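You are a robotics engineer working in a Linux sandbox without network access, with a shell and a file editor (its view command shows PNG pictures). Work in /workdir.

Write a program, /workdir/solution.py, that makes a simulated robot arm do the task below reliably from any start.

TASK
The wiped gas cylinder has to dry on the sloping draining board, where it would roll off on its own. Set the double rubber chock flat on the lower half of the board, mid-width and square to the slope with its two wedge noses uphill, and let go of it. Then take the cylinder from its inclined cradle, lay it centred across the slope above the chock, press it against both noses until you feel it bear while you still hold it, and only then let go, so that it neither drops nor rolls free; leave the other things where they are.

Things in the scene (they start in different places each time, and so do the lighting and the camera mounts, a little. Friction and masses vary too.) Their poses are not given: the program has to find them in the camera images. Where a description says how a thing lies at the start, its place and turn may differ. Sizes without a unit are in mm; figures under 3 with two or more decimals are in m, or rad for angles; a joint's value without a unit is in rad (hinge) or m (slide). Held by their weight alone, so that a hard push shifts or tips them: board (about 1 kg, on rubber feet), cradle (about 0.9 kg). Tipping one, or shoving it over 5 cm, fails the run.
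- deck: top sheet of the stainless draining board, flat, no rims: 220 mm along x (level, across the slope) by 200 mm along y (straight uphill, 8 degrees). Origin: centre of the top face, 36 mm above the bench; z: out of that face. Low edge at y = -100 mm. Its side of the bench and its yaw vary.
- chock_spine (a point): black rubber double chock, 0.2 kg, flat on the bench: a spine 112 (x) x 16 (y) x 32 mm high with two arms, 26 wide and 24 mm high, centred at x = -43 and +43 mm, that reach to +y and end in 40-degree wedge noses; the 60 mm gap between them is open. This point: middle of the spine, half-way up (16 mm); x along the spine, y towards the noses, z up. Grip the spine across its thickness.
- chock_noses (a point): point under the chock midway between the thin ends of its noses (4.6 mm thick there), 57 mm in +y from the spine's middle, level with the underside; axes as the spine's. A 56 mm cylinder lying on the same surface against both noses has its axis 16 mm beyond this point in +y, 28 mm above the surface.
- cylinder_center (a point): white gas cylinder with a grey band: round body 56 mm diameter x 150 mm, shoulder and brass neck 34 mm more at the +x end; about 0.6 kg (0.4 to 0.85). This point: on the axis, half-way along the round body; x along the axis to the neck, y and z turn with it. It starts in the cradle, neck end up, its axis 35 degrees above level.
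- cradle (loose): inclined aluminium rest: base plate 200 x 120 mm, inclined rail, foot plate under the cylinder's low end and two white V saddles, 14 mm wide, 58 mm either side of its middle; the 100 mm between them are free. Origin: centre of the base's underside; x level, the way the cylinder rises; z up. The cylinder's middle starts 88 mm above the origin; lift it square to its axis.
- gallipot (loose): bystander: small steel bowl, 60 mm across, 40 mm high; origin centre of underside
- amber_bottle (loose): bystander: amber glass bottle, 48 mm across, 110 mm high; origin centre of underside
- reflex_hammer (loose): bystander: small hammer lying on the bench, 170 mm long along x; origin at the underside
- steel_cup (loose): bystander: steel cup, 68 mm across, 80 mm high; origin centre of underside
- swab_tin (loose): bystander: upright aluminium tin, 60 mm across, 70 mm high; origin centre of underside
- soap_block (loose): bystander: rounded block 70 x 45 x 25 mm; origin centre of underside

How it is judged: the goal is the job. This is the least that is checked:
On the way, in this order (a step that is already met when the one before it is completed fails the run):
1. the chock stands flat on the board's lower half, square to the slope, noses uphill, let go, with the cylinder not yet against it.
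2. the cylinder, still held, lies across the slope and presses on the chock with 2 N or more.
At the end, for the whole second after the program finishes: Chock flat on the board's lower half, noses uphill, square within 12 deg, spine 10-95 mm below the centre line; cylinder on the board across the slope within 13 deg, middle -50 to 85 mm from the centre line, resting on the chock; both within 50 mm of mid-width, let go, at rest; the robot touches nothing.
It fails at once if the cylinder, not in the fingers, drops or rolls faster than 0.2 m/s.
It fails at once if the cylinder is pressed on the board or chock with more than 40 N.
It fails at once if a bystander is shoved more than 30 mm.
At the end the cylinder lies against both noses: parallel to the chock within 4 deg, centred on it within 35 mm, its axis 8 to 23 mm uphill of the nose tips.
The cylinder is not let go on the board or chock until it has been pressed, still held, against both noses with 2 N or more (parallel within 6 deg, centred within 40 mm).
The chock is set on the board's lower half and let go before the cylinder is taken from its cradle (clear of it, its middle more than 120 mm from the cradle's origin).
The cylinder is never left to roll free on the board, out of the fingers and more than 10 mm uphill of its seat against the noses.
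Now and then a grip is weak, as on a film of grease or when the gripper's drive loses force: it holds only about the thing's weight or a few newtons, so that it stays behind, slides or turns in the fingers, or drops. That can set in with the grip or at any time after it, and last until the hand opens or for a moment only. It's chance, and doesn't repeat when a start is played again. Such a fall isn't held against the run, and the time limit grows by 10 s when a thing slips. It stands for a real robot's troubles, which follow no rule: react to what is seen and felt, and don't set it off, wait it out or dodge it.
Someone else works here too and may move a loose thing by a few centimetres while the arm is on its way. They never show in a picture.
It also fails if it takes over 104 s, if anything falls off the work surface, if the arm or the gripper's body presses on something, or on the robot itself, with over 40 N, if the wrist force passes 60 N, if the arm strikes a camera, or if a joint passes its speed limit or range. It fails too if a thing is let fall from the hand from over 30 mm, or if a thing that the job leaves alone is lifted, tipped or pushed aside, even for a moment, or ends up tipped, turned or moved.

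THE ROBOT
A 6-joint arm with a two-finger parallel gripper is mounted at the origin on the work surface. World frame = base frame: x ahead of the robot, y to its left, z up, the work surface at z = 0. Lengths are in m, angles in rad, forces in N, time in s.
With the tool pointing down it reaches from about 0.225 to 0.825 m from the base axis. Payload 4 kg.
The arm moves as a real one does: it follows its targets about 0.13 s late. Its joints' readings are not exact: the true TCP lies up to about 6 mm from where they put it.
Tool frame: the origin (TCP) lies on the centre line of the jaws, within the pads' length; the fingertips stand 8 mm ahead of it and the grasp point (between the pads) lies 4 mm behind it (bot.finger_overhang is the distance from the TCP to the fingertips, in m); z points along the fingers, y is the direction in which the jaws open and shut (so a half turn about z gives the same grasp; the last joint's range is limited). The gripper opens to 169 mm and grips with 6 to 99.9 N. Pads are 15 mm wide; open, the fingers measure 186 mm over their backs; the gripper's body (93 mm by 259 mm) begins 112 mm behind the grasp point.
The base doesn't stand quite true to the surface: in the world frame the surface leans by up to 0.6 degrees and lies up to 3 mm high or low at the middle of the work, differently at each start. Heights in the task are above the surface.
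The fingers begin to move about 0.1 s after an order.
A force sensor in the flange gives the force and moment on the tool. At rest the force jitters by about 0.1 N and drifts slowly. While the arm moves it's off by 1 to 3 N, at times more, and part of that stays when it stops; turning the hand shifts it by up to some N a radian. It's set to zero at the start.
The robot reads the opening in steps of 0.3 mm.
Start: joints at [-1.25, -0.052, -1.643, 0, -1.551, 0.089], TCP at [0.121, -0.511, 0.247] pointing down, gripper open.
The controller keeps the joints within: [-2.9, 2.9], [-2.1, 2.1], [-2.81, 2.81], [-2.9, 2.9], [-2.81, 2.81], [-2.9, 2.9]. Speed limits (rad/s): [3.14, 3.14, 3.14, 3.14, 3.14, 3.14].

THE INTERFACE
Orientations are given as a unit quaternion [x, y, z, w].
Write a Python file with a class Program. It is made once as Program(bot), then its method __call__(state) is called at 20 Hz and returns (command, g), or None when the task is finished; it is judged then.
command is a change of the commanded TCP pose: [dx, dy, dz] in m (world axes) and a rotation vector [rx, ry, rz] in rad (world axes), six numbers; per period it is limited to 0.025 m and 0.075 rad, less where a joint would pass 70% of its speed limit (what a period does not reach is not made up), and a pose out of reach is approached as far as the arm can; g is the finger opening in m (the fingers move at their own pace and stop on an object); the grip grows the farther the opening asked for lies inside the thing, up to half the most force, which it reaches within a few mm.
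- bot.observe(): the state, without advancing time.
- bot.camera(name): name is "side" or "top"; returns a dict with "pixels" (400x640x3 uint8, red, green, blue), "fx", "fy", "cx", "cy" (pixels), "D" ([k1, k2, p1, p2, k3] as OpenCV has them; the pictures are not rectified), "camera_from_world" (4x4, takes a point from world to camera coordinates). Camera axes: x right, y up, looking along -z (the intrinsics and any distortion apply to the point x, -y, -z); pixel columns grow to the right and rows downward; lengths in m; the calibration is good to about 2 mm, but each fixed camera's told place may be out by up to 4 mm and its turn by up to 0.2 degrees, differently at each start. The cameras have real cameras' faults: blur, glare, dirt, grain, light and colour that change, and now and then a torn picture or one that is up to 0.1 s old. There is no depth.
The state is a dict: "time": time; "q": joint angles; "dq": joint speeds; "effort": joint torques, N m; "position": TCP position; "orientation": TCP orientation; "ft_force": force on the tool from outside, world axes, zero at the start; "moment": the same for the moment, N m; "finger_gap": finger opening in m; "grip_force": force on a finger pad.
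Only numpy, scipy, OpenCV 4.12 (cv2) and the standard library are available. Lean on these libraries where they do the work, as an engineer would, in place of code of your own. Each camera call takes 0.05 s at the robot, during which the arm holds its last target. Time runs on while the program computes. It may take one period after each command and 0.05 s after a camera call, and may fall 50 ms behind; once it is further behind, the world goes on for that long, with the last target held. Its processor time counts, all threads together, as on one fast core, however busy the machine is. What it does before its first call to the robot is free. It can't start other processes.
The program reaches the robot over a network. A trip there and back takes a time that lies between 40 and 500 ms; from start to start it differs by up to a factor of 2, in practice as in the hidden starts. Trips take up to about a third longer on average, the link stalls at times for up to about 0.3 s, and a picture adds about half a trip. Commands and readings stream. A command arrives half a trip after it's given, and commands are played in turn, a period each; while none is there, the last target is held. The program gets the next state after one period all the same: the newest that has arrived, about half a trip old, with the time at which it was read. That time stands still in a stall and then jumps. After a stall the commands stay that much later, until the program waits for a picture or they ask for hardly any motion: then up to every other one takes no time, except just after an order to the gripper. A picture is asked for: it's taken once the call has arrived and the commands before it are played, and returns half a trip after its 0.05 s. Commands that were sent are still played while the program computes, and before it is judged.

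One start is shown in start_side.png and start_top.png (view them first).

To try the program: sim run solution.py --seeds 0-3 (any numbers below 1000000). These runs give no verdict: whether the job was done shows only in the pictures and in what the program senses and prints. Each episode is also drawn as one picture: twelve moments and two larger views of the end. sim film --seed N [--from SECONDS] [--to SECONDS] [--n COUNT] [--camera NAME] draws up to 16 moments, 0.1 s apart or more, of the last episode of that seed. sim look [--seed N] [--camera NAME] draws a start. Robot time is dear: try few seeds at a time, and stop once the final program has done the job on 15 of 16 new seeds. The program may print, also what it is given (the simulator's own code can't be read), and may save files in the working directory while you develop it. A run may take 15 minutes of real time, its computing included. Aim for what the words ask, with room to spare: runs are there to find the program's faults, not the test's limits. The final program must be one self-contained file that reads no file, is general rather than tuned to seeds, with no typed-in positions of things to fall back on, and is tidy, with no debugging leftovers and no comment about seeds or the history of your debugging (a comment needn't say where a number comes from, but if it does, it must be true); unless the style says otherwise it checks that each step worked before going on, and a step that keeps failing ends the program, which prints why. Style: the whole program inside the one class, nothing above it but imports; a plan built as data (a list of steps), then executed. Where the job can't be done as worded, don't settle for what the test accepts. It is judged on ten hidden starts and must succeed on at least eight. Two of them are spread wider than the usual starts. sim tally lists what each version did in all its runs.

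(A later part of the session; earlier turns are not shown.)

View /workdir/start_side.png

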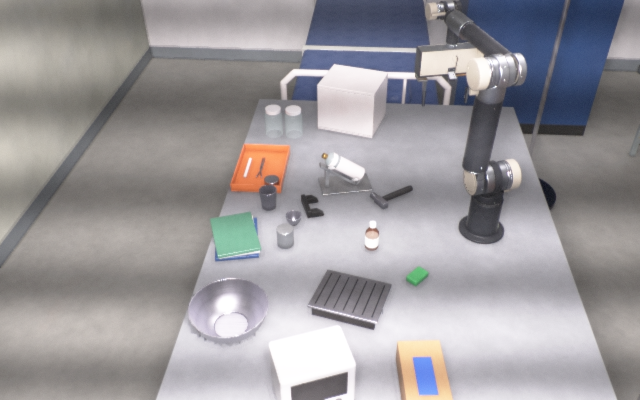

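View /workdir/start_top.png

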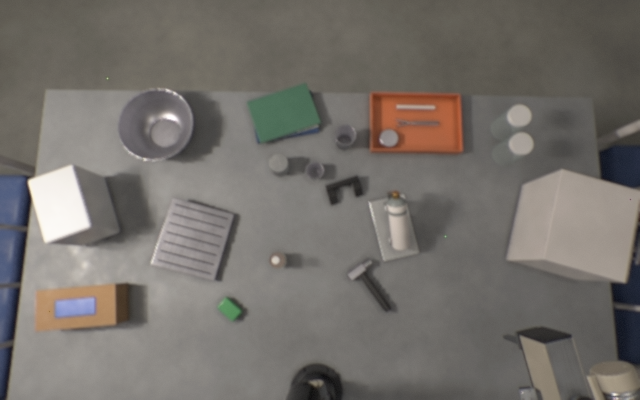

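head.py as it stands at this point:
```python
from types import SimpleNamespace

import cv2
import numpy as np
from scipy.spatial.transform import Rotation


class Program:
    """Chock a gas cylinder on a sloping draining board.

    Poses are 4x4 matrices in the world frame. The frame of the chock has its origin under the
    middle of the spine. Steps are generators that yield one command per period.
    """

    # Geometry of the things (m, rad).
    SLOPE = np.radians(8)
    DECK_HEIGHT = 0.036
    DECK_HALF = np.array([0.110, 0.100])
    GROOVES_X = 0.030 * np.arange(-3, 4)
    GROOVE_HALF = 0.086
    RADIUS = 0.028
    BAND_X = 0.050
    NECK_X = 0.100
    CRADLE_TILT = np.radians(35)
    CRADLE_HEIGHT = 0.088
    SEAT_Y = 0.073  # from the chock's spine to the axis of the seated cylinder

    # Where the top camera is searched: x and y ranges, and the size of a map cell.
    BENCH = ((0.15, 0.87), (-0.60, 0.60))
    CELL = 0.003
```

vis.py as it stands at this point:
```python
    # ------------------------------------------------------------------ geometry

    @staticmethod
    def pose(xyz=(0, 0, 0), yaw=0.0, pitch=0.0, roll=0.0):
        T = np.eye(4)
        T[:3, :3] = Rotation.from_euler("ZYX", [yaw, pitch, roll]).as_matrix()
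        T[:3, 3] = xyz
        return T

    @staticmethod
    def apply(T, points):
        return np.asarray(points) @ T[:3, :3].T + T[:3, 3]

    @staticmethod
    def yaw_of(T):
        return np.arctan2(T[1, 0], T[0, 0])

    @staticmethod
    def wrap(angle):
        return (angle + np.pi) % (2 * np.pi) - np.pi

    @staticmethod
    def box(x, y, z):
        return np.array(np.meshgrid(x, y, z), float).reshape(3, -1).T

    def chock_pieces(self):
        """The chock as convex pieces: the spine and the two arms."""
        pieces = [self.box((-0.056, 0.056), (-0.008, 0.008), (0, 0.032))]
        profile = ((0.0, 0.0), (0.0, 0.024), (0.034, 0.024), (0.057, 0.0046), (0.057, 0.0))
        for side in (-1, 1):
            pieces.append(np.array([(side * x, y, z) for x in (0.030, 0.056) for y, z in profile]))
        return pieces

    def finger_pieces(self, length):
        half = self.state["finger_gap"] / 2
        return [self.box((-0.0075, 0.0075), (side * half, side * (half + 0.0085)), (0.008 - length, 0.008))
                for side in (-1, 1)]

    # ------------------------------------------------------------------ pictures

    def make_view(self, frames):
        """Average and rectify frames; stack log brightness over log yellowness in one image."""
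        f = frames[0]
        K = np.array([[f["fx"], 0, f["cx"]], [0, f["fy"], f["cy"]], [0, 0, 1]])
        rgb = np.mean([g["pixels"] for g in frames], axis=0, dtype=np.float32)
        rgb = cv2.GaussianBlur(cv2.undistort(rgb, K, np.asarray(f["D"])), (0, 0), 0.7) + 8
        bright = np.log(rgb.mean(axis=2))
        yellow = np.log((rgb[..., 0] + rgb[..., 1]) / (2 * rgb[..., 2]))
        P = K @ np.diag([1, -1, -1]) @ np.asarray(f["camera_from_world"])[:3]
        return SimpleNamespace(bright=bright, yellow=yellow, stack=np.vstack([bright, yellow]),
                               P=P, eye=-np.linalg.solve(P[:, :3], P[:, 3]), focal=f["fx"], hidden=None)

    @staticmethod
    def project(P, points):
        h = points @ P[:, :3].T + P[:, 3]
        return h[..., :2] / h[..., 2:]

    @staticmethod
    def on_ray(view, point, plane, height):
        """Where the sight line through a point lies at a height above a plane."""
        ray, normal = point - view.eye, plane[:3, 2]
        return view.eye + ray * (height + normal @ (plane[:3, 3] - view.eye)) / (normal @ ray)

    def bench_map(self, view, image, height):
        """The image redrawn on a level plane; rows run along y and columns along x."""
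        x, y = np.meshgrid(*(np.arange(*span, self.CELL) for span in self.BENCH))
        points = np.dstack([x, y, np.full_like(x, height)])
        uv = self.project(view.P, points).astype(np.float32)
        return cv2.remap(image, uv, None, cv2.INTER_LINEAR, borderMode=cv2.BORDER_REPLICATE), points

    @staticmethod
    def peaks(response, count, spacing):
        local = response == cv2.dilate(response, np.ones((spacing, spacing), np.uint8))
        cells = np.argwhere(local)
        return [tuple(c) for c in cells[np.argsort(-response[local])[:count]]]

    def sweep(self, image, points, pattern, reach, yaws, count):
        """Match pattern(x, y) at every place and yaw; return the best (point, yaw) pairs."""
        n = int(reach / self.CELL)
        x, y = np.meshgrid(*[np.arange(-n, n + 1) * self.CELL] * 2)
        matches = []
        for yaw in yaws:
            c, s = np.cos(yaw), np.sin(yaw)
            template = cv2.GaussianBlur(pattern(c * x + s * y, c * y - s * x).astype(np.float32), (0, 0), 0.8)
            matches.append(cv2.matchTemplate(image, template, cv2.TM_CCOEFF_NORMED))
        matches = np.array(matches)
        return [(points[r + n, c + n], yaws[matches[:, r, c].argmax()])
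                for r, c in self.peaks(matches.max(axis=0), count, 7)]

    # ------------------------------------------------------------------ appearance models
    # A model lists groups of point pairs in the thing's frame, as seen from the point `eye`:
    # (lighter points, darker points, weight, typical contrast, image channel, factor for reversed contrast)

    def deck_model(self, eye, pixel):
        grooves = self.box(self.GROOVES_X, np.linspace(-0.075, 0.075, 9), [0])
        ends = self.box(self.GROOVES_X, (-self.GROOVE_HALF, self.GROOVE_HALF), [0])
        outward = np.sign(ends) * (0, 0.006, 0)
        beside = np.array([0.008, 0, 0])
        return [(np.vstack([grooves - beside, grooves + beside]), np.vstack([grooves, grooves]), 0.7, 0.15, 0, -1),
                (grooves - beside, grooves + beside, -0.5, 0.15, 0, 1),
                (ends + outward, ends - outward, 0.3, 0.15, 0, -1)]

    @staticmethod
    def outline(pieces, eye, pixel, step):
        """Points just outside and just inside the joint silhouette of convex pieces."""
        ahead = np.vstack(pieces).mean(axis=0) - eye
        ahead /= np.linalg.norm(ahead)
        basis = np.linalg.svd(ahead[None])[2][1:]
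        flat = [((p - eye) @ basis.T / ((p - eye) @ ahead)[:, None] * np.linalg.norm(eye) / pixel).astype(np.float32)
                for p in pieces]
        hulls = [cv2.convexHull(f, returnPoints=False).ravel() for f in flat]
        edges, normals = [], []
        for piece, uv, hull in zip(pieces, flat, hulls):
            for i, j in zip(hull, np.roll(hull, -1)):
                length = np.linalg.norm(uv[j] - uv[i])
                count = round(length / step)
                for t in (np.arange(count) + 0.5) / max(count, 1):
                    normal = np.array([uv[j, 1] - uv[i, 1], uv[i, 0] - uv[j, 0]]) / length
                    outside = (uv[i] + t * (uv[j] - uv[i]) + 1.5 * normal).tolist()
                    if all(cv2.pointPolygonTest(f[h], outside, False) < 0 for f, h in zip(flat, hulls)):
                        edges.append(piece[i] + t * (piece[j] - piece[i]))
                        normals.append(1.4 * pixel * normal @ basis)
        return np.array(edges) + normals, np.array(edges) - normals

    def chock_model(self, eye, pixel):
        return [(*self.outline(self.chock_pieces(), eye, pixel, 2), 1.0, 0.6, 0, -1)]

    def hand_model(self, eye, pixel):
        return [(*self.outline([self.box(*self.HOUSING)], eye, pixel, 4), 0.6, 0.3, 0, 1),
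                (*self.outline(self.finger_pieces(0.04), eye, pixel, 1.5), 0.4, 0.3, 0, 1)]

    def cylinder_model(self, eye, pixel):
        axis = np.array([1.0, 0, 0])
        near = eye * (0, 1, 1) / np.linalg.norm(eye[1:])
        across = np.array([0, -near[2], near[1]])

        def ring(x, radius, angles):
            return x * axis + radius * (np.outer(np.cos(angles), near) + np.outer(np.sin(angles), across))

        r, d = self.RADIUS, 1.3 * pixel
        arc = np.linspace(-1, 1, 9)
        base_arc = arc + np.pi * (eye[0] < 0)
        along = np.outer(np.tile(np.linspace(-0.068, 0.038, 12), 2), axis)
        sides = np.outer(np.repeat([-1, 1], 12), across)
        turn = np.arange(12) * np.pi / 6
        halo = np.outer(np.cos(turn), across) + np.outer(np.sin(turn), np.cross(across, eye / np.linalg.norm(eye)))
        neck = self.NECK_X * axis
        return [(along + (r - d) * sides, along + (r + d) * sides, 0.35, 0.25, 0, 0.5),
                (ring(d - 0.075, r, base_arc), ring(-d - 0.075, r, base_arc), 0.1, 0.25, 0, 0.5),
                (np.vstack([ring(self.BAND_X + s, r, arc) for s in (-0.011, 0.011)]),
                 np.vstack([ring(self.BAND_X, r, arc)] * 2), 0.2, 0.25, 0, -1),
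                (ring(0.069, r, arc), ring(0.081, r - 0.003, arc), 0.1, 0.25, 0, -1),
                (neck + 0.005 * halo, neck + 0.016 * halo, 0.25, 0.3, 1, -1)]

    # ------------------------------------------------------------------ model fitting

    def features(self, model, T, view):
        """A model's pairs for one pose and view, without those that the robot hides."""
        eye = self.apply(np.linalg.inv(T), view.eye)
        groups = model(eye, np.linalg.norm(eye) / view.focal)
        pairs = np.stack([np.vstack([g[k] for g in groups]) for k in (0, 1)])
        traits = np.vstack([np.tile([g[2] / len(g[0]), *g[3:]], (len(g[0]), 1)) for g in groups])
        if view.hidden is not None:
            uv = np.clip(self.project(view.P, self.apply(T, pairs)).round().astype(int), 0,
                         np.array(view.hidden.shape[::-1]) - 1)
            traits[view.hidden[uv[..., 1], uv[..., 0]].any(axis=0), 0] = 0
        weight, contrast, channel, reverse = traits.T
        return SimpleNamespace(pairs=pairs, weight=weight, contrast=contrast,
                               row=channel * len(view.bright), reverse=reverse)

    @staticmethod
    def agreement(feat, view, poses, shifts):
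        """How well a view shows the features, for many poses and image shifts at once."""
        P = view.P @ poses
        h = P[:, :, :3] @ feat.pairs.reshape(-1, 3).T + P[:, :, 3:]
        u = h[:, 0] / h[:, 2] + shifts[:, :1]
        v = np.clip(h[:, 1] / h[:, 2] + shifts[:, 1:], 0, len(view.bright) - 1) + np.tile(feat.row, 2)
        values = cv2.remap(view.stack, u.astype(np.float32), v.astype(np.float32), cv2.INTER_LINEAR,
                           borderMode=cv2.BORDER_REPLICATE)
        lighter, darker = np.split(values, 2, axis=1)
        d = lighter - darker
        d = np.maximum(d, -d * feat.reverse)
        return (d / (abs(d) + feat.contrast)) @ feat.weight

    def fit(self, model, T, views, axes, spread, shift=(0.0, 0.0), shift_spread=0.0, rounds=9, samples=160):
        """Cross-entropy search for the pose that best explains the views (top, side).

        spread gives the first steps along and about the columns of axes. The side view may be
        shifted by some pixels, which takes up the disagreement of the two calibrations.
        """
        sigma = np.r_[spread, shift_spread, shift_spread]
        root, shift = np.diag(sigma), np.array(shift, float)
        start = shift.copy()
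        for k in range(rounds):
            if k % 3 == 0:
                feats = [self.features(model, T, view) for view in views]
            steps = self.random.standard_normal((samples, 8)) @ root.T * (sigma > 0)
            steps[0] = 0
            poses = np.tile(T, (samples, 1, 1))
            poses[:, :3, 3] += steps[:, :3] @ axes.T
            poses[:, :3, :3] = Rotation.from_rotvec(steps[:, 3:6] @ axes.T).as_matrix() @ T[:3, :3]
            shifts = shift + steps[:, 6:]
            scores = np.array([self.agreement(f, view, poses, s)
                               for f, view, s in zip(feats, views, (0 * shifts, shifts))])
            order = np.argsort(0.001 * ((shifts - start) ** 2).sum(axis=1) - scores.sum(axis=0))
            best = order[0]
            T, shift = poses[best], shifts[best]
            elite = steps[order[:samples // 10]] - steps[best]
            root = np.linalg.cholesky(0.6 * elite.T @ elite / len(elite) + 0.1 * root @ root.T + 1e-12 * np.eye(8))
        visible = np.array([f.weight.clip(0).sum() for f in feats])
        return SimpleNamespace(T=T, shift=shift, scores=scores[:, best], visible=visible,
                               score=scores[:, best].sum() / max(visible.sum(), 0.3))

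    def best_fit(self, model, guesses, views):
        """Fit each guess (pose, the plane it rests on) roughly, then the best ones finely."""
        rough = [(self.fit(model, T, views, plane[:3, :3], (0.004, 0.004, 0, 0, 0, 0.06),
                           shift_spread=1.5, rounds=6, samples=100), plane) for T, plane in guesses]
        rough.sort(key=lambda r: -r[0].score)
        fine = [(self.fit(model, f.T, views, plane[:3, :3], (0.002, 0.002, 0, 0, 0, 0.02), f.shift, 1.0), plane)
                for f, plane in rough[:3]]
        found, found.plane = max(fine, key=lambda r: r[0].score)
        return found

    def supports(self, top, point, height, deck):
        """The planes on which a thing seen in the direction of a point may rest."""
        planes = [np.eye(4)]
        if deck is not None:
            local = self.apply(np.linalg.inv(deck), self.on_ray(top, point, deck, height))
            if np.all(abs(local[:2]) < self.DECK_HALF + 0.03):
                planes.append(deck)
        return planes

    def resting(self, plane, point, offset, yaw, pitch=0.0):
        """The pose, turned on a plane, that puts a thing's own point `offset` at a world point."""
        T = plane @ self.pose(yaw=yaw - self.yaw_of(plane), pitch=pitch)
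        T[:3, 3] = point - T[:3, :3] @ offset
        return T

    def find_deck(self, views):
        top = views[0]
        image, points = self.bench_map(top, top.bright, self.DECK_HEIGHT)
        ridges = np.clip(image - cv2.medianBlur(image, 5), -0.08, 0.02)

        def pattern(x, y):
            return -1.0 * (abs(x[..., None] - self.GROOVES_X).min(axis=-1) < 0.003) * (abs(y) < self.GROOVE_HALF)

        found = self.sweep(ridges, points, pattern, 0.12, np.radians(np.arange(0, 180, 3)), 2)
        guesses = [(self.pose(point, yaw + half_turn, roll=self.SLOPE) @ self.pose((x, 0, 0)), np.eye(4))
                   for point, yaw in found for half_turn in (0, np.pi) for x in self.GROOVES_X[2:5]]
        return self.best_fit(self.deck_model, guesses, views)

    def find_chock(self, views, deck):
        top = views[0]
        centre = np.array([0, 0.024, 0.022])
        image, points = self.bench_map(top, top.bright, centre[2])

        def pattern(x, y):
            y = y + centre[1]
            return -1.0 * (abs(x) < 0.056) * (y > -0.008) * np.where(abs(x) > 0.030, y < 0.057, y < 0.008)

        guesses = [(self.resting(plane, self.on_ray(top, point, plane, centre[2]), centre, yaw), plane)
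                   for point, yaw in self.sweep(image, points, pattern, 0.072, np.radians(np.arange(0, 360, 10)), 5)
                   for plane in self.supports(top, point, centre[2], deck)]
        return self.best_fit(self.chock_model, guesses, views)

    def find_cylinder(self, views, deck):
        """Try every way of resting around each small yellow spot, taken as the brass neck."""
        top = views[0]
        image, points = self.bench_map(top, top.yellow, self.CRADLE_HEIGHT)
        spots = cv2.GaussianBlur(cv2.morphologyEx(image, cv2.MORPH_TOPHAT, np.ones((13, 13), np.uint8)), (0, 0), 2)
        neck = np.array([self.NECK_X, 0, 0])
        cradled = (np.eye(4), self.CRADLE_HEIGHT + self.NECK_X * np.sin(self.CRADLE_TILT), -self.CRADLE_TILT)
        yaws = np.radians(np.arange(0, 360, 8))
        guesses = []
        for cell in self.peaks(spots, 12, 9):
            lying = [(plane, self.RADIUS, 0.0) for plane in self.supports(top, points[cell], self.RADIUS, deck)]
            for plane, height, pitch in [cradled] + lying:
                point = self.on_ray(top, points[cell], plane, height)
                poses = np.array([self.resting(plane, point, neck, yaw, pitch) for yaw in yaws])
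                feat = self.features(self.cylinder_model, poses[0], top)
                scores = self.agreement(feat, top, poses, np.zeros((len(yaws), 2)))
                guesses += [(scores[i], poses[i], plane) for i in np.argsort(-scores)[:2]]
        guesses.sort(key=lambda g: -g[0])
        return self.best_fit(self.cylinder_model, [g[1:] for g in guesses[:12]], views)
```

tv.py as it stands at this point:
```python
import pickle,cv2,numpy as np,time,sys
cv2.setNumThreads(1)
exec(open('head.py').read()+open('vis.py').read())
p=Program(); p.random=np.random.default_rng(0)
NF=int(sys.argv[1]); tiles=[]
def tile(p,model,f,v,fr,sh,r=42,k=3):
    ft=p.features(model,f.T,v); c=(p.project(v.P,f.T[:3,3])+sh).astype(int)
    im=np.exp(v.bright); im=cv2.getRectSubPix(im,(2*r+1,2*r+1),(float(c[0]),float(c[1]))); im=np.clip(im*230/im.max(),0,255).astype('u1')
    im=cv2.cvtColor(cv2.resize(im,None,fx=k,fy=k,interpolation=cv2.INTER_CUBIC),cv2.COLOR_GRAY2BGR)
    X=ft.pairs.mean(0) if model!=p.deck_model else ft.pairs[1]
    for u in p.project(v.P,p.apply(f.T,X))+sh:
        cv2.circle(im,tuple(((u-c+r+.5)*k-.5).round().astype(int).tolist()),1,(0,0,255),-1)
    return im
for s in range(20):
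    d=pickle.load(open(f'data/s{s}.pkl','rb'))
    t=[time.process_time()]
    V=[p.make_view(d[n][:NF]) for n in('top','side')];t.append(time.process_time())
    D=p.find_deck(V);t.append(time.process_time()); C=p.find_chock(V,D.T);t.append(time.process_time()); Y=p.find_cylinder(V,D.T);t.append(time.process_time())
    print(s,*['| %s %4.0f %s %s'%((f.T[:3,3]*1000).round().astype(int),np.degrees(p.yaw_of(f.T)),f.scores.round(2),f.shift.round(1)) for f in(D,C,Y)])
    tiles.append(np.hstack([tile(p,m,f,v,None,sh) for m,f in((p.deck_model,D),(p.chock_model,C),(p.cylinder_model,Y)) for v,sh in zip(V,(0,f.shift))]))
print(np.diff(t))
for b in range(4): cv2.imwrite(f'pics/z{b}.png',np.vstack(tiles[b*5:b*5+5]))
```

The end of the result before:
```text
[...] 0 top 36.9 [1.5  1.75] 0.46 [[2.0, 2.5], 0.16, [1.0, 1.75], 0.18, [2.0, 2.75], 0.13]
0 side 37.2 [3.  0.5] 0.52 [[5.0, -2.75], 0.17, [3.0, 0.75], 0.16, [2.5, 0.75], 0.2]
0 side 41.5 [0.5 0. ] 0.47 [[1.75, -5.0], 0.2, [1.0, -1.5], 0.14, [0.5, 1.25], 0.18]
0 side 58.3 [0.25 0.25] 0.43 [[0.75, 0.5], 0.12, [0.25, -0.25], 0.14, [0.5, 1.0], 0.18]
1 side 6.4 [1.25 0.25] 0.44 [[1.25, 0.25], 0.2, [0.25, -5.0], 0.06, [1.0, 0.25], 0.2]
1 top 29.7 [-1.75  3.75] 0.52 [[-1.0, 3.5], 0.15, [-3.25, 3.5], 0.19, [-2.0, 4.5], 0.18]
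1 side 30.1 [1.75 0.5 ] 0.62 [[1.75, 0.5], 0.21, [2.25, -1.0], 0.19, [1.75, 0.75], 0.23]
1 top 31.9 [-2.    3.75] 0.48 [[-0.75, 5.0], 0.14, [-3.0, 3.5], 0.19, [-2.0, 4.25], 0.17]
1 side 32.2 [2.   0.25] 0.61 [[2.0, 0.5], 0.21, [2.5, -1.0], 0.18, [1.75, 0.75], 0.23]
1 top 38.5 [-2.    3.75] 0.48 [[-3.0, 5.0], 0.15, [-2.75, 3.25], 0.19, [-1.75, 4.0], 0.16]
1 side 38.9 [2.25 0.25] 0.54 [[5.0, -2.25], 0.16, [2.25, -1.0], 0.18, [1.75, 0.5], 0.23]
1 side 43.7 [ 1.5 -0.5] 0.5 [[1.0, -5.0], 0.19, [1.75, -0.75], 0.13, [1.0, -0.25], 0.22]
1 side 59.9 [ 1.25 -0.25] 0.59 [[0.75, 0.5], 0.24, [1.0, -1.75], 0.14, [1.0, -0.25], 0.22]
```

```bash
cd /workdir; cat > head.py <<'E'
from collections import Counter, deque
from types import SimpleNamespace

import cv2
import numpy as np
from scipy.spatial.transform import Rotation


class Program:
    """Chock a gas cylinder on a sloping draining board.

    The things are found by fitting simple models to both cameras, and the cameras are tied to the
    robot by finding the hand in the same pictures. Contacts are made by feel.

    Poses are 4x4 matrices in the world frame. The chock's frame has its origin under the middle of
    the spine. The steps of the plan are generators that yield one command per period.
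    """

    PERIOD = 0.05
    TRIES = 4  # failures of one step that end the program

    # The things (m, rad).
    SLOPE = np.radians(8)
    DECK_HEIGHT = 0.036
    DECK_HALF = np.array([0.110, 0.100])
    GROOVES_X = 0.030 * np.arange(-3, 4)
    GROOVE_HALF = 0.086
    SPINE_WIDTH = 0.016
    SEAT_Y = 0.073  # from the chock's spine to the axis of the seated cylinder
    RADIUS = 0.028
    BAND_X = 0.050
    NECK_X = 0.100
    CRADLE_TILT = np.radians(35)
    CRADLE_HEIGHT = 0.088

    # The hand, as x, y and z ranges in the tool frame.
    HOUSING = ((-0.029, 0.029), (-0.125, 0.125), (-0.229, -0.128))  # the box that the cameras see
    BODY = ((-0.063, 0.032), (-0.130, 0.130), (-0.232, -0.116))  # with all that sticks out of it
    LEVER = 0.23  # from the force sensor to the grasp point

    # How the job is done.
    SPINE_Y = -0.055  # the chock's place on the deck
    CARRY_HEIGHT = 0.18  # clears the tallest bystander
    RUN_UP = 0.014  # the cylinder is laid down this far uphill of its seat
    FIRM_GRIP = 35.0  # N; a full grip reads about 50

    # Where the top camera is searched (x and y ranges), and the size of a map cell.
    BENCH = ((0.15, 0.87), (-0.60, 0.60))
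    CELL = 0.003
    GOOD_SCORE = 0.24

    class Failure(Exception):
        """A step did not work."""

    class Lost(Failure):
        """The thing is no longer in the fingers."""

E
cat > mot.py <<'E'
    def __init__(self, bot):
        cv2.setNumThreads(1)
        self.bot = bot
        self.random = np.random.default_rng(0)
        self.state = self.target = self.opening = None
        self.recent = deque(maxlen=3)
        self.camera_shift = {"top": None, "side": None}
        self.deck = self.chock = self.cylinder = None
        self.held_width = None
        self.chock_set_at = None
        self.commands = self.execute(self.make_plan())

    def __call__(self, state):
        self.state = state
        self.recent.append(np.r_[state["ft_force"], state["moment"]])
        if self.target is None:
            self.target, self.opening = self.tool(), state["finger_gap"]
        return next(self.commands, None)

    # ------------------------------------------------------------------ the plan

    def make_plan(self):
        """Each step names where to go on if it fails, and where if it loses what it holds."""
        def step(name, action, if_failed="survey", if_lost="survey", skip=lambda: False):
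            return SimpleNamespace(name=name, action=action, if_failed=if_failed, if_lost=if_lost, skip=skip)

        return [
            step("survey", self.survey),
            step("reach for the chock", self.reach_chock, skip=self.chock_is_set),
            step("pick up the chock", self.pick_chock, "reach for the chock", "reach for the chock", self.chock_is_set),
            step("carry the chock", self.carry_chock, "carry the chock", skip=self.chock_is_set),
            step("set the chock down", self.set_chock, "carry the chock", skip=self.chock_is_set),
            step("reach for the cylinder", self.reach_cylinder),
            step("pick up the cylinder", self.pick_cylinder, "reach for the cylinder", "reach for the cylinder"),
            step("carry the cylinder", self.carry_cylinder, "carry the cylinder"),
            step("lay the cylinder down", self.lay_cylinder, "carry the cylinder"),
            step("press it on the noses", self.press_cylinder, "carry the cylinder"),
            step("let go", self.release_cylinder),
            step("check the result", self.check_result),
        ]

    def execute(self, plan):
        names = [step.name for step in plan]
        failures = Counter()
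        index = 0
        while index < len(plan):
            step = plan[index]
            index += 1
            if step.skip():
                continue
            try:
                yield from step.action()
            except self.Failure as failure:
                failures[step.name] += 1
                print(f"{self.state['time']:.1f} s: '{step.name}' failed: {failure}")
                if failures[step.name] == self.TRIES:
                    print(f"Giving up: '{step.name}' keeps failing.")
                    return
                index = names.index(step.if_lost if isinstance(failure, self.Lost) else step.if_failed)
        print(f"{self.state['time']:.1f} s: done, the cylinder rests against the chock.")

    def require(self, condition, complaint):
        if not condition:
            raise self.Failure(complaint)

    # ------------------------------------------------------------------ steps

    def survey(self):
        yield from self.park()
        views = self.look("top", "side")
        self.deck = self.trusted(self.find_deck(views), "board")
        self.chock = self.trusted(self.find_chock(views), "chock")
        self.cylinder = self.trusted(self.find_cylinder(views), "cylinder")

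    def reach_chock(self):
        self.chock_grip = self.choose_chock_grip()
        hover = self.raised(self.chock.T @ self.chock_grip, 0.065)
        self.opening = 0.054
        yield from self.travel(hover)
        side, = self.look("side")
        self.require(self.unmoved(self.chock, side), "the chock has been moved")

    def pick_chock(self):
        grasp = self.in_robot_frame(self.chock) @ self.chock_grip
        yield from self.move(self.raised(grasp, 0.022), speed=0.08)
        yield from self.pick(grasp, self.SPINE_WIDTH, np.array([0, 0, 1.0]), 0.03)

    def carry_chock(self):
        yield from self.travel(self.above(self.deck.T @ self.pose((0, self.SPINE_Y, 0)) @ self.chock_grip))
        side, = self.look("side")
        if not self.unmoved(self.deck, side):
            yield from self.park()
            self.deck = self.trusted(self.find_deck(self.look("top", "side")), "board")
            raise self.Failure("the board has been moved")

    def set_chock(self):
        place = self.in_robot_frame(self.deck) @ self.pose((0, self.SPINE_Y, 0))
        normal = place[:3, 2]
        goal = place @ self.chock_grip
        excess = self.twist(goal) - np.clip(self.twist(goal), -2.8, 2.8)
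        goal = place @ self.pose(yaw=-excess) @ self.chock_grip
        yield from self.move(self.shifted(goal, 0.018 * normal), speed=0.15)
        self.require((yield from self.touch(-normal, 0.036, 3.0, lead=0.0025)), "the board was not felt")
        self.chock_set_at = self.tool() @ np.linalg.inv(self.chock_grip)
        yield from self.open_fingers(0.044)
        yield from self.move(self.shifted(self.target, 0.04 * normal), speed=0.12, settle=False)

    def reach_cylinder(self):
        """Hover over the cylinder; from there both it and the chock are in view."""
        for attempt in range(3):
            cradled = self.cylinder.T[2, 0] > 0.3
            self.cylinder_grip = self.choose_cylinder_grip(self.cylinder.T)
            hover = self.cylinder.T @ self.cylinder_grip @ self.pose((0, 0, -0.08))
            self.opening = 0.105 if cradled else 0.085
            yield from self.travel(hover)
            views = self.look("top", "side")
            if self.cylinder.plane is not self.deck.T and not self.chock_is_set():
                self.deck = self.trusted(self.find_deck(views), "board")
                self.chock = self.trusted(self.find_chock(views), "chock")
                self.require(self.chock_is_set(), "the chock does not stand where it should")
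            if not cradled:
                self.require(self.unmoved(self.cylinder, views[1]), "the cylinder has moved")
                return
            before, self.cylinder = self.cylinder, self.trusted(self.find_cylinder(views), "cylinder")
            if np.linalg.norm(self.cylinder.T[:3, 3] - before.T[:3, 3]) < 0.015:
                return
        raise self.Failure("the cylinder keeps moving")

    def pick_cylinder(self):
        cylinder = self.in_robot_frame(self.cylinder)
        grasp = cylinder @ self.cylinder_grip
        yield from self.move(grasp @ self.pose((0, 0, -0.045)), speed=0.08, settle=False)
        yield from self.move(grasp @ self.pose((0, 0, -0.008)), speed=0.05)
        yield from self.pick(grasp, 2 * self.RADIUS, -grasp[:3, 2], 0.05)

    def carry_cylinder(self):
        """Bring the cylinder over its seat, and see how it and the chock lie now."""
        self.opening = 0.0
        self.cylinder_grip, seat = self.facing_seat()
        hover = self.pose((*seat[:2, 3], self.CARRY_HEIGHT), self.yaw_of(seat)) @ self.cylinder_grip
        level = self.pose((*self.target[:2, 3], self.CARRY_HEIGHT),
                          self.yaw_of(self.target @ np.linalg.inv(self.cylinder_grip))) @ self.cylinder_grip
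        yield from self.move(level, speed=0.12, settle=False)
        yield from self.move(hover)
        side, = self.look("side")
        if not self.unmoved(self.chock, side):
            yield from self.park()
            views = self.look("top", "side")
            self.deck = self.trusted(self.find_deck(views), "board")
            self.chock = self.trusted(self.find_chock(views), "chock")
            raise self.Failure("the chock has been moved")
        self.cylinder_grip = self.grip_as_seen(side)

    def lay_cylinder(self):
        _, seat = self.facing_seat()
        self.uphill, normal = self.chock_frame()[:3, 1], seat[:3, 2]
        goal = self.shifted(seat @ self.cylinder_grip, self.RUN_UP * self.uphill)
        goal = self.shifted(goal, -0.5 * seat[:3, 0] * self.cylinder_grip[0, 3])
        yield from self.move(self.shifted(goal, 0.014 * normal), speed=0.12)
        self.hanging = self.wrench()
        self.require((yield from self.touch(-normal, 0.030, 3.0)), "the board was not felt")
        print('DBG touch',(self.state['position']-goal[:3,3])@normal,(self.wrench()-self.hanging).round(2))
        for g in (0.053,0.054,0.055):
            self.opening=g
            yield from self.wait(0.7)
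            print('DBG',g,self.state['grip_force'],self.state['finger_gap'],(self.wrench()-self.hanging).round(2))
        self.opening=0.0
        yield from self.wait(0.5)

    def press_cylinder(self):
        p0=self.state['position'].copy(); n=self.chock_frame()[:3,2]; ax=np.cross(self.uphill,n)
        for i in range(120):
            yield self.command(self.shifted(self.target,-0.00025*self.uphill))
            if i%5==0:
                w=self.wrench()-self.hanging
                print('DBG %.1f  Fy %.1f  My %.2f  N %.1f'%((p0-self.state['position'])@self.uphill*1e3,w[:3]@self.uphill,w[3:]@ax/self.LEVER,w[:3]@n))
        yield from self.wait(0.5)

    def release_cylinder(self):
        self.released_at = self.tool() @ np.linalg.inv(self.cylinder_grip)
        yield from self.open_fingers(0.080)
        yield from self.move(self.target @ self.pose((0, 0, -0.09)), speed=0.1)

    def check_result(self):
        side, = self.look("side")
        deck = self.deck.T[:3, :3]
        found = self.fit(self.cylinder_model, self.released_at, [side], deck, (0.003, 0.003, 0, 0, 0, 0.02),
                         self.side_shift())
        drift = np.linalg.inv(self.released_at) @ found.T
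        print('DBG result',found.score,drift[:3,3],np.degrees(self.yaw_of(drift)))
        self.require(found.score > self.GOOD_SCORE and np.linalg.norm(drift[:3, 3]) < 0.015
                     and abs(self.yaw_of(drift)) < 0.12, "the cylinder did not stay where it was let go")
        yield from self.wait(0.2)

    # ------------------------------------------------------------------ grips and places

    def chock_is_set(self):
        """Whether the chock, as last seen, stands well inside its place on the board."""
        local = np.linalg.inv(self.deck.T) @ self.chock.T
        return (abs(local[0, 3]) < 0.030 and abs(local[1, 3] - self.SPINE_Y) < 0.025
                and abs(local[2, 3]) < 0.008 and abs(self.yaw_of(local)) < np.radians(7))

    def chock_frame(self):
        """The chock in the robot's terms; where the hand left it, if the cameras agree with that."""
        seen = self.in_robot_frame(self.chock)
        if self.chock_set_at is not None:
            local = np.linalg.inv(self.chock_set_at) @ seen
            print('DBG chock local',local[:3,3].round(4),np.degrees(self.yaw_of(local)))
            if abs(local[1, 3]) < 0.009 and abs(self.yaw_of(local)) < np.radians(4):
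                return self.chock_set_at @ self.pose((local[0, 3], 0, local[2, 3] / 2))
        return seen

    def facing_seat(self):
        """The seated cylinder's pose, with its neck the way that twists the wrist least."""
        seat = self.chock_frame() @ self.pose((0, self.SEAT_Y, self.RADIUS))
        return self.cylinder_grip, min((seat, seat @ self.pose(yaw=np.pi)),
                                       key=lambda T: abs(self.twist(T @ self.cylinder_grip)))

    def choose_cylinder_grip(self, cylinder):
        grips = [self.pose((0, 0, -0.005), yaw, roll=np.pi) for yaw in (0, np.pi)]
        return min(grips, key=lambda grip: abs(self.twist(cylinder @ grip)))

    def choose_chock_grip(self):
        """A grip on the spine that suits the last joint and keeps the hand clear of the cylinder."""
        place = self.deck.T @ self.pose((0, self.SPINE_Y, 0))
        along = np.linspace(-0.075, 0.110, 20)
        axis = self.apply(self.cylinder.T, np.outer(along, (1, 0, 0)))
        radii = np.where(along < 0.085, self.RADIUS, 0.012)
        low, high = np.transpose(self.BODY)

        def cost(option):
            yaw, lean = option
            grip = self.pose((0, 0, 0.020), yaw, lean, np.pi)
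            points = self.apply(np.linalg.inv(self.chock.T @ grip), axis)
            clearance = (np.linalg.norm(points - np.clip(points, low, high), axis=1) - radii).min()
            at_pick, at_place = abs(self.twist(self.chock.T @ grip)), abs(self.twist(place @ grip))
            return (1000 * (at_pick > 2.8) + 100 * (at_place > 2.8) + 1000 * max(0.015 - clearance, 0)
                    + 10 * abs(lean) + 0.2 * max(at_pick, at_place))

        yaw, lean = min(((yaw, lean) for yaw in (0, np.pi) for lean in np.radians([0, -10, 10, -20, 20])), key=cost)
        return self.pose((0, 0, 0.020), yaw, lean, np.pi)

    def grip_as_seen(self, side):
        """The hand's pose on the held cylinder, corrected if that has slid or turned in the fingers."""
        tool = self.tool()
        expected = tool @ np.linalg.inv(self.cylinder_grip)
        turned = [tool @ self.pose(pitch=pitch) @ np.linalg.inv(self.cylinder_grip)
                  for pitch in np.radians(np.arange(-90, 91, 10))]
        fits = [self.fit(self.cylinder_model, T, [side], tool[:3, :3], (0.005, 0, 0.004, 0, 0.07, 0),
                         self.side_shift(), samples=100) for T in turned]
        found = max(fits, key=lambda f: f.score)
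        change = np.linalg.inv(expected) @ found.T
        print('DBG in hand',found.score,change[:3,3].round(4),np.degrees(change[2,0]))
        self.require(found.score > self.GOOD_SCORE, "the cylinder is not seen in the hand")
        if abs(change[2, 0]) < np.radians(3):
            found.T[:3, :3] = expected[:3, :3]
        return np.linalg.inv(found.T) @ tool

    # ------------------------------------------------------------------ motion

    def tool(self):
        T = self.pose(self.state["position"])
        T[:3, :3] = Rotation.from_quat(self.state["orientation"]).as_matrix()
        return T

    def wrench(self):
        return np.median(self.recent, axis=0)

    def twist(self, T):
        """The hand's yaw against the arm's direction, which is about the last joint's angle."""
        return self.wrap(self.yaw_of(T) - np.arctan2(T[1, 3], T[0, 3]))

    def shifted(self, T, offset):
        return self.pose(offset) @ T

    def raised(self, T, height):
        return self.shifted(T, (0, 0, height))

    def above(self, T):
        return self.raised(T, max(self.CARRY_HEIGHT - T[2, 3], 0))

    def command(self, T):
        """The command that takes the target to T; it watches the grip on the way."""
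        if self.held_width and self.state["finger_gap"] < self.held_width - 0.006:
            self.held_width = None
            raise self.Lost("the thing slipped out of the fingers")
        turn = Rotation.from_matrix(T[:3, :3] @ self.target[:3, :3].T).as_rotvec()
        change = np.r_[T[:3, 3] - self.target[:3, 3], turn]
        self.target = T
        return change, self.opening

    def wait(self, seconds, until=lambda: False):
        for _ in range(round(seconds / self.PERIOD)):
            if until():
                return True
            yield self.command(self.target)
        return until()

    def at_rest(self):
        return abs(self.state["dq"]).max() < 0.012

    def path(self, goal, speed, turn_rate):
        """Poses along a smooth straight move that turns the way the last joint allows."""
        ends = (self.target, goal)
        yaws = [np.arctan2(T[1, 3], T[0, 3]) + self.twist(T) for T in ends]
        tilts = [Rotation.from_euler("z", -yaw) * Rotation.from_matrix(T[:3, :3]) for yaw, T in zip(yaws, ends)]
        lean = (tilts[1] * tilts[0].inv()).as_rotvec()
        start, way = self.target[:3, 3], goal[:3, 3] - self.target[:3, 3]
        duration = 0.25 + max(np.linalg.norm(way) / speed, np.hypot(yaws[1] - yaws[0], np.linalg.norm(lean)) / turn_rate)
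        for s in (1 - np.cos(np.linspace(0, np.pi, int(duration / self.PERIOD) + 1)[1:])) / 2:
            T = self.pose(start + s * way, yaws[0] + s * (yaws[1] - yaws[0]))
            T[:3, :3] = T[:3, :3] @ (Rotation.from_rotvec(s * lean) * tilts[0]).as_matrix()
            yield T

    def move(self, goal, speed=0.28, turn_rate=0.85, settle=True):
        """A move through free space; with settle, wait for the arm and make up what it missed."""
        def arrived():
            error = np.linalg.inv(goal) @ self.tool()
            return (self.at_rest() and np.linalg.norm(error[:3, 3]) < 0.003
                    and Rotation.from_matrix(error[:3, :3]).magnitude() < 0.015)

        for _ in range(3):
            for T in self.path(goal, speed, turn_rate):
                yield self.command(T)
            if not settle:
                return
            there = yield from self.wait(1.5, arrived)
            self.target = self.tool()
            if there:
                return
        raise self.Failure("the arm cannot get to its goal")

    def travel(self, goal):
        """Go to a pose by way of the carrying height, unless it is close by."""
        if np.linalg.norm(goal[:2, 3] - self.target[:2, 3]) > 0.06 or abs(self.twist(goal) - self.twist(self.target)) > 0.5:
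            if self.target[2, 3] < self.CARRY_HEIGHT - 0.01:
                yield from self.move(self.above(self.target), speed=0.2, settle=False)
            if goal[2, 3] < self.CARRY_HEIGHT - 0.001:
                yield from self.move(self.above(goal), settle=False)
        yield from self.move(goal, speed=0.28 if goal[2, 3] > self.CARRY_HEIGHT - 0.001 else 0.15)

    def park(self):
        """Get out of the cameras' way, close to the base."""
        if self.target[0, 3] > 0.28 or self.target[2, 3] < 0.2:
            yield from self.travel(self.pose((0.27, 0, 0.24), roll=np.pi))

    def touch(self, direction, distance, force, lead=0.002):
        """Creep until a force is felt. The target never leads the arm by more than `lead`,
        which bounds the push however late the readings are."""
        origin, free = self.state["position"], self.wrench()[:3]
        sent, idle = 0.0, 0.0
        while idle < 1.0:
            if (free - self.wrench()[:3]) @ direction > force:
                yield from self.wait(0.3)
                if (free - self.wrench()[:3]) @ direction > force:
                    return True
            gone = (self.state["position"] - origin) @ direction
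            step = np.clip(min(distance, gone + lead) - sent, 0, lead / 6)
            idle = 0.0 if step > 2e-5 else idle + self.PERIOD
            sent += step
            yield self.command(self.shifted(self.target, step * direction))
        return False

    def open_fingers(self, opening):
        self.held_width = None
        for self.opening in np.arange(self.state["finger_gap"] - 0.003, opening, 0.002):
            yield self.command(self.target)
        self.opening = opening
        opened = yield from self.wait(1.5, lambda: self.state["finger_gap"] > opening - 0.002)
        self.require(opened, "the fingers do not open")

    def pick(self, grasp, width, up, lift):
        """Feel the way down to a grasp, close, and lift; put the thing back if the grip is weak."""
        way = (self.target[:3, 3] - grasp[:3, 3]) @ up
        if (yield from self.touch_short(grasp, up, way)):
            pass
        for self.opening in np.arange(self.opening, width - 0.008, -0.003):
            yield self.command(self.target)
        self.opening = 0.0
        grasp = self.target

        def firm():
            return self.state["grip_force"] > self.FIRM_GRIP and abs(self.state["finger_gap"] - width) < 0.004

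        gripped = yield from self.wait(1.0, firm)
        if gripped:
            self.held_width = width
            for T in self.path(self.shifted(grasp, lift * up), 0.06, 1.0):
                if not firm():
                    break
                yield self.command(T)
            if firm():
                return
            self.held_width = None
            yield from self.move(self.shifted(grasp, 0.002 * up), speed=0.05, settle=False)
            yield from self.wait(0.3)
        complaint = f"no firm grip ({self.state['grip_force']:.0f} N at {1000 * self.state['finger_gap']:.0f} mm)"
        yield from self.open_fingers(width + 0.03)
        yield from self.move(self.shifted(grasp, 0.06 * up), speed=0.1, settle=False)
        raise self.Failure(complaint)

    def touch_short(self, grasp, up, way):
        goal=self.target
        touched = yield from self.touch(-up, way, 5.0, lead=0.004, patience=0.1)
        if touched:
            short = (self.state["position"] - grasp[:3, 3]) @ up
            print('DBG touched',short)
            yield from self.move(self.shifted(self.target, (0.008 if short < 0.008 else 0.05) * up), speed=0.05)
            self.require(short < 0.008, "the fingers met something on the way down")

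    # ------------------------------------------------------------------ looking

    def look(self, *names):
        """Take pictures with the arm at rest; mark where the hand is and calibrate on it."""
        views = [self.make_view(name, self.bot.camera(name)) for name in names]
        tool = self.tool()
        for view in views:
            at_work = tool[0, 3] > 0.28
            if at_work and (view.name == "side" or tool[2, 2] > -0.9):
                self.calibrate(view, tool)
            view.hidden = self.hand_mask(view, tool)
        return views

    def calibrate(self, view, tool):
        """Measure by how many pixels the hand appears away from where the joints put it."""
        steps = np.arange(-6, 6.1, 0.25)
        shifts = self.box(steps, steps, [0])[:, :2]
        feat = self.features(self.hand_model, tool, view)
        scores = self.agreement(feat, view, np.tile(tool, (len(shifts), 1, 1)), shifts) / feat.weight.sum()
        print('DBG cal',view.name,shifts[scores.argmax()],scores.max().round(2))
        if scores.max() > 0.35:
            self.camera_shift[view.name] = shifts[scores.argmax()]

    def side_shift(self):
        return np.zeros(2) if self.camera_shift["side"] is None else self.camera_shift["side"]

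    def hand_mask(self, view, tool):
        wrist = self.box((-0.04, 0.04), (-0.04, 0.04), (-0.42, -0.22))
        mask = np.zeros(view.bright.shape, np.uint8)
        shift = self.camera_shift[view.name]
        for piece in [self.box(*self.HOUSING), wrist] + self.finger_pieces(0.135):
            uv = self.project(view.P, self.apply(tool, piece)) + (0 if shift is None else shift)
            cv2.fillConvexPoly(mask, cv2.convexHull(uv.round().astype(np.int32)), 1)
        return cv2.dilate(mask, np.ones((5, 5), np.uint8)) > 0

    def trusted(self, found, name):
        print('DBG',name,(found.T[:3,3]*1e3).round(),np.degrees(self.yaw_of(found.T)).round(1),found.scores.round(2),found.visible.round(2),found.shift.round(1))
        self.require(found.score > self.GOOD_SCORE, f"the {name} cannot be made out in the pictures")
        return found

    def unmoved(self, found, side):
        """Whether a new side view shows a thing as the one in which it was found."""
        earlier = SimpleNamespace(**{**vars(found.views[1]), "hidden": side.hidden})
        then, now = (self.fit(found.model, found.T, [view], found.plane[:3, :3], (0.002, 0.002, 0, 0, 0, 0.02),
                              found.shift, rounds=6) for view in (earlier, side))
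        change = np.linalg.inv(then.T) @ now.T
        print('DBG unmoved',then.score,now.score,now.visible,change[:3,3].round(4),np.degrees(self.yaw_of(change)))
        return (now.score >= 0.65 * then.score and np.linalg.norm(change[:3, 3]) < 0.007
                and abs(self.yaw_of(change)) < 0.1)

    def in_robot_frame(self, found):
        """A found pose moved to where the joints' readings will have it, by weighted least squares
        over both sight lines and the thing's known height."""
        point = found.T[:3, 3]
        rows, values = [np.array([[0, 0, 1 / 0.004]])], [np.zeros(1)]
        for view, seen in zip(found.views, (np.zeros(2), found.shift)):
            shift = self.camera_shift[view.name]
            doubt = (0.005 if shift is None else 0.002) * view.focal / np.linalg.norm(point - view.eye)
            slope = (self.project(view.P, point + 0.001 * np.eye(3)) - self.project(view.P, point)).T / 0.001
            rows.append(slope / doubt)
            values.append((seen - (0 if shift is None else shift)) / doubt)
        d=np.linalg.lstsq(np.vstack(rows), np.concatenate(values), rcond=None)[0]
        print('DBG delta',(d*1e3).round(1))
        return self.shifted(found.T, d)

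E
python3 - <<'E'
s=open('mot.py').read()
s=s.replace("def touch(self, direction, distance, force, lead=0.002):","def touch(self, direction, distance, force, lead=0.002, patience=1.0):").replace("while idle < 1.0:","while idle < 1.0 and not (patience<1 and sent>=distance-1e-6):")
open('mot.py','w').write(s)
s=open('vis.py').read()
s=s.replace('''def make_view(self, frames):
        """Average and rectify frames; stack log brightness over log yellowness in one image."""
        f = frames[0]
''','''def make_view(self, name, f):
        """Rectify a frame; stack its log brightness over its log yellowness in one image."""
''').replace('''np.mean([g["pixels"] for g in frames], axis=0, dtype=np.float32)''','''np.asarray(f["pixels"], np.float32)''').replace("SimpleNamespace(bright=","SimpleNamespace(name=name, bright=")
a=s.index("    def hand_model"); b=s.index("    def cylinder_model")
s=s[:a]+'''    def hand_model(self, eye, pixel):
        """The fingers, the housing's light side panel and its dark end."""
        x, y, z = np.array(self.HOUSING)
        inset = np.array([0.002, -0.002])
        facing = eye / np.linalg.norm(eye)
        groups = [(*self.outline(self.finger_pieces(0.04), eye, pixel, 1.5), 0.4, 0.3, 0, 1)]
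        if abs(facing[0]) > 0.15:
            panel = self.box([x[int(facing[0] > 0)]], y + inset, z + inset)
            groups.append((*self.outline([panel], eye, pixel, 4)[::-1], 0.3, 0.3, 0, 0))
        if abs(facing[1]) > 0.15:
            end = self.box(x, [y[int(facing[1] > 0)]], z)
            groups.append((*self.outline([end], eye, pixel, 2), 0.3, 0.3, 0, 0))
        return groups

'''+s[b:]
a=s.index("    def deck_model"); b=s.index("    @staticmethod\n    def outline")
s=s[:a]+'''    def deck_model(self, eye, pixel):
        """Dark grooves with equally light sheet on both sides, which end where they should."""
        beside = np.array([0.008, 0, 0])
        grooves = self.box(self.GROOVES_X, np.linspace(-0.065, 0.065, 8), [0])
        tips, beyond = (self.box(self.GROOVES_X, (-y, y), [0]) for y in self.GROOVE_HALF + np.array([-0.005, 0.005]))
        return [(np.vstack([line - beside, line + beside]), np.vstack([line, line]), weight, 0.15, 0, reverse)
                for line, weight, reverse in ((grooves, 0.7, -1), (tips, 0.3, -1), (beyond, -0.25, 1))
                ] + [(grooves - beside, grooves + beside, -0.4, 0.15, 0, 1)]

'''+s[b:]
s=s.replace('''scores = np.array([self.agreement(f, view, poses, s)
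                               for f, view, s in zip(feats, views, (0 * shifts, shifts))])''','''scores = np.array([self.agreement(f, view, poses, shifts * (view.name == "side"))
                               for f, view in zip(feats, views)])''').replace(" the views (top, side)."," the views.")
s=s.replace("return SimpleNamespace(T=T, shift=shift,","return SimpleNamespace(T=T, model=model, views=views, shift=shift,")
s=s.replace("def supports(self, top, point, height, deck):","def supports(self, top, point, height):").replace('''        planes = [np.eye(4)]
        if deck is not None:
            local = self.apply(np.linalg.inv(deck), self.on_ray(top, point, deck, height))
            if np.all(abs(local[:2]) < self.DECK_HALF + 0.03):
                planes.append(deck)
        return planes
''','''        deck = self.deck.T
        local = self.apply(np.linalg.inv(deck), self.on_ray(top, point, deck, height))
        return [np.eye(4), deck] if np.all(abs(local[:2]) < self.DECK_HALF + 0.03) else [np.eye(4)]
''').replace(", deck)",")").replace("self.on_ray(top, point)","XX").replace("views, deck):","views):")
open('vis.py','w').write(s)
s=open('tv.py').read()
s=s.replace("open('head.py').read()+","open('head.py').read()+open('mot.py').read()+").replace("Program()","Program(None)").replace("p.make_view(d[n][:NF])","p.make_view(n,d[n][NF])").replace(",D.T)",")").replace("D=p.find_deck(V);","D=p.deck=p.find_deck(V);")
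s=s.replace("    tiles.append","    p.chock=C;p.cylinder=Y;G=p.choose_chock_grip(); print('      lean %.0f twists %.2f %.2f'%(np.degrees(np.arcsin(G[2,0])),p.twist(C.T@G),p.twist(D.T@G))) if abs(G[2,0])>.01 or max(abs(p.twist(C.T@G)),abs(p.twist(D.T@G)))>2.6 else 0\n    tiles.append")
open('tv.py','w').write(s)
E
grep -n "deck" vis.py; for k in 0 1 2; do OMP_NUM_THREADS=1 python3 tv.py $k > tv$k.txt; done; cat tv0.txt; paste -d'\n' <(grep '|' tv1.txt|cut -d'|' -f2-|sed 's/\[0\.[^|]*//g') <(grep '|' tv2.txt|cut -d'|' -f2-|sed 's/\[0\.[^|]*//g')
```

```text
93:    def deck_model(self, eye, pixel):
235:        deck = self.deck.T
236:        local = self.apply(np.linalg.inv(deck), self.on_ray(top, point, deck, height))
237:        return [np.eye(4), deck] if np.all(abs(local[:2]) < self.DECK_HALF + 0.03) else [np.eye(4)]
245:    def find_deck(self, views):
256:        return self.best_fit(self.deck_model, guesses, views)
0 | [ 449 -345   36]   13 [0.33 0.27] [ 0.1 -1. ] | [470  -4   0]  163 [0.36 0.5 ] [-0.5 -0.8] | [556 405  88]   -3 [0.38 0.47] [-0.5 -1.1]
1 | [514 299  36]  -14 [0.33 0.46] [ 2.8 -0.5] | [501 -37   0]   50 [0.27 0.52] [1.8 1. ] | [ 552 -281   88]   23 [0.39 0.51] [2. 1.]
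2 | [486 172  36]  -12 [0.4  0.43] [-1.6  1.2] | [594 -60   0]   31 [0.37 0.48] [-1.8  1.9] | [ 625 -276   88]    3 [0.48 0.59] [-1.7  1.6]
3 | [ 614 -305   36]    2 [0.38 0.32] [ 0.4 -0.7] | [626  44   0]   57 [0.36 0.46] [0.2 0. ] | [511 258  88]  -28 [0.39 0.59] [ 0.8 -1. ]
4 | [528 391  36]  -12 [0.38 0.42] [-0.8  1. ] | [562  98   0]  -79 [0.41 0.53] [-1.5  1.6] | [ 559 -322   88]  -28 [0.4  0.52] [-1.5  0.5]
5 | [ 533 -349   36]   -6 [0.39 0.3 ] [-1.2  1.1] | [529 107   0]  -94 [0.32 0.48] [-0.9  1.1] | [545 374  88]  -10 [0.33 0.49] [-0.  -0.5]
6 | [507 352  36]   -4 [0.39 0.51] [-0.9 -0.8] | [523 143   0] -173 [0.4  0.51] [-0.5 -0.1] | [ 546 -286   88]  -12 [0.46 0.56] [ 0.2 -0.6]
7 | [ 527 -356   36]   -8 [0.39 0.31] [-1.3  0.2] | [531  87   0]   89 [0.36 0.42] [-1.4  0.2] | [488 295  88]   -3 [0.4  0.51] [-1.2 -1.8]
8 | [456 334  36]    8 [0.4  0.48] [ 1.4 -1.3] | [521 161   0] -139 [0.41 0.46] [ 1.2 -0.6] | [ 562 -288   88]    7 [0.44 0.55] [ 1.2 -1.2]
      lean 0 twists -2.73 -0.49
9 | [ 506 -191   36]    8 [0.38 0.37] [-0.1  2.8] | [642 -43   0]  136 [0.38 0.38] [-0.   3.2] | [496 152  88]   -8 [0.31 0.58] [0.3 2.9]
10 | [616 230  36]  -10 [0.37 0.29] [0.7 2. ] | [445  -1   0]  -43 [0.38 0.3 ] [-0.   1.9] | [ 474 -366   88]   14 [0.47 0.49] [0.3 1.9]
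11 | [581 240  36]  -13 [0.26 0.39] [-2.6  0.7] | [457  -5   0]  155 [0.33 0.49] [-2.7  1. ] | [ 495 -350   88]  -38 [0.36 0.51] [-1.7 -0.1]
12 | [ 606 -287   36]   -9 [0.41 0.34] [-1.7 -0.7] | [470 -75   0]   90 [0.42 0.52] [-1.5 -0.5] | [647 259  88]  -35 [0.37 0.51] [-0.7 -1. ]
13 | [ 597 -241   36]   -7 [0.39 0.36] [1.6 0.1] | [499  62   0]   -0 [0.36 0.51] [ 1.6 -0.1] | [504 334  88]   -4 [0.31 0.5 ] [ 2.4 -1.2]
14 | [ 589 -286   36]   10 [0.35 0.36] [-1.3 -1. ] | [452 -55   0] -144 [0.37 0.51] [-1.6 -0.3] | [477 211  88]  -14 [0.36 0.6 ] [-1.6 -0.6]
15 | [489 351  36]  -13 [0.42 0.52] [ 1.1 -0. ] | [ 614 -118    0]  -84 [0.38 0.27] [0.5 1.4] | [ 495 -328   88]   10 [0.4  0.54] [1.2 1.4]
16 | [ 545 -417   36]   -5 [0.38 0.34] [-2.5 -1.4] | [578 -61   0]  158 [0.41 0.54] [-2.6 -0.7] | [526 319  88]   -3 [0.35 0.52] [-2.1 -1.2]
17 | [548 293  36]   -4 [0.37 0.34] [-1.7 -3.1] | [428   0   0] -120 [0.39 0.49] [-1.6 -1.6] | [ 592 -284   88]   21 [0.49 0.54] [-1.5 -1.9]
18 | [ 536 -168   36]  -12 [0.42 0.3 ] [0.2 1. ] | [552  89   0]   92 [0.36 0.26] [-0.5  1.5] | [520 261  88]   -8 [0.33 0.54] [0.2 1.3]
19 | [ 568 -260   36]  -13 [0.39 0.29] [-1.3 -1.1] | [443  79   0]    6 [0.34 0.46] [-1.7 -0.4] | [569 221  88]  -34 [0.44 0.47] [-0.2 -2.4]
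[0.01801397 0.30209689 0.16555944 0.11840199]
 [ 449 -345   36]   13 | [470  -4   0]  163 | [556 405  88]   -4 
 [ 449 -345   36]   13 | [470  -4   0]  163 | [556 406  88]   -4 
 [514 298  36]  -14 | [501 -36   0]   50 | [ 553 -282   88]   23 
 [514 298  36]  -14 | [501 -37   0]   50 | [ 553 -282   88]   24 
 [486 173  36]  -12 | [593 -61   0]   31 | [ 625 -276   88]    3 
 [486 172  36]  -12 | [593 -60   0]   31 | [ 625 -276   88]    2 
 [ 614 -305   36]    2 | [627  44   0]   57 | [511 258  88]  -28 
 [ 614 -305   36]    2 | [627  44   0]   57 | [511 258  88]  -28 
 [529 391  36]  -12 | [562  98   0]  -79 | [ 559 -322   88]  -28 
 [528 391  36]  -12 | [562  98   0]  -79 | [ 562 -320   88]  -29 
 [ 533 -349   36]   -6 | [529 107   0]  -94 | [545 374  88]  -10 
 [ 533 -349   36]   -6 | [529 107   0]  -94 | [545 374  88]  -10 
 [507 351  36]   -4 | [524 143   0] -173 | [ 546 -286   88]  -12 
 [507 351  36]   -4 | [522 143   0] -173 | [ 546 -285   88]  -12 
 [ 527 -357   36]   -8 | [531  87   0]   89 | [488 296  88]   -3 
 [ 527 -357   36]   -8 | [531  87   0]   89 | [488 296  88]   -3 
 [456 333  36]    8 | [521 161   0] -140 | [ 562 -288   88]    7 
 [456 333  36]    8 | [521 161   0] -139 | [ 562 -288   88]    7 
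 [ 506 -191   36]    8 | [642 -42   0]  136 | [496 152  88]   -8 
 [ 506 -191   36]    8 | [642 -43   0]  136 | [496 152  88]   -8 
 [616 230  36]  -10 | [445  -1   0]  -43 | [ 474 -366   88]   14 
 [616 230  36]  -10 | [445  -1   0]  -43 | [ 474 -366   88]   14 
 [581 240  36]  -14 | [457  -5   0]  155 | [ 495 -350   88]  -38 
 [581 241  36]  -14 | [457  -5   0]  155 | [ 494 -350   88]  -38 
 [ 606 -286   36]   -9 | [471 -75   0]   90 | [647 259  88]  -35 
 [ 606 -287   36]   -9 | [471 -75   0]   90 | [647 259  88]  -35 
 [ 597 -241   36]   -7 | [499  62   0]   -0 | [504 334  88]   -4 
 [ 597 -241   36]   -7 | [499  62   0]   -0 | [504 334  88]   -4 
 [ 589 -286   36]   10 | [452 -55   0] -144 | [477 211  88]  -15 
 [ 588 -286   36]   10 | [452 -55   0] -144 | [477 211  88]  -14 
 [489 351  36]  -13 | [ 614 -119    0]  -84 | [ 495 -328   88]   10 
 [489 350  36]  -13 | [ 614 -119    0]  -84 | [ 495 -327   88]   10 
 [ 545 -417   36]   -4 | [577 -61   0]  158 | [526 319  88]   -3 
 [ 545 -417   36]   -5 | [577 -60   0]  158 | [526 319  88]   -3 
 [547 292  36]   -4 | [428   0   0] -120 | [ 592 -284   88]   21 
 [548 293  36]   -4 | [428   0   0] -120 | [ 592 -284   88]   21 
 [ 536 -169   36]  -12 | [552  90   0]   93 | [520 260  88]   -8 
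 [ 536 -168   36]  -12 | [553  90   0]   93 | [520 261  88]   -8 
 [ 568 -260   36]  -13 | [443  79   0]    6 | [569 221  88]  -34 
 [ 568 -260   36]  -12 | [443  79   0]    6 | [569 221  88]  -34
```

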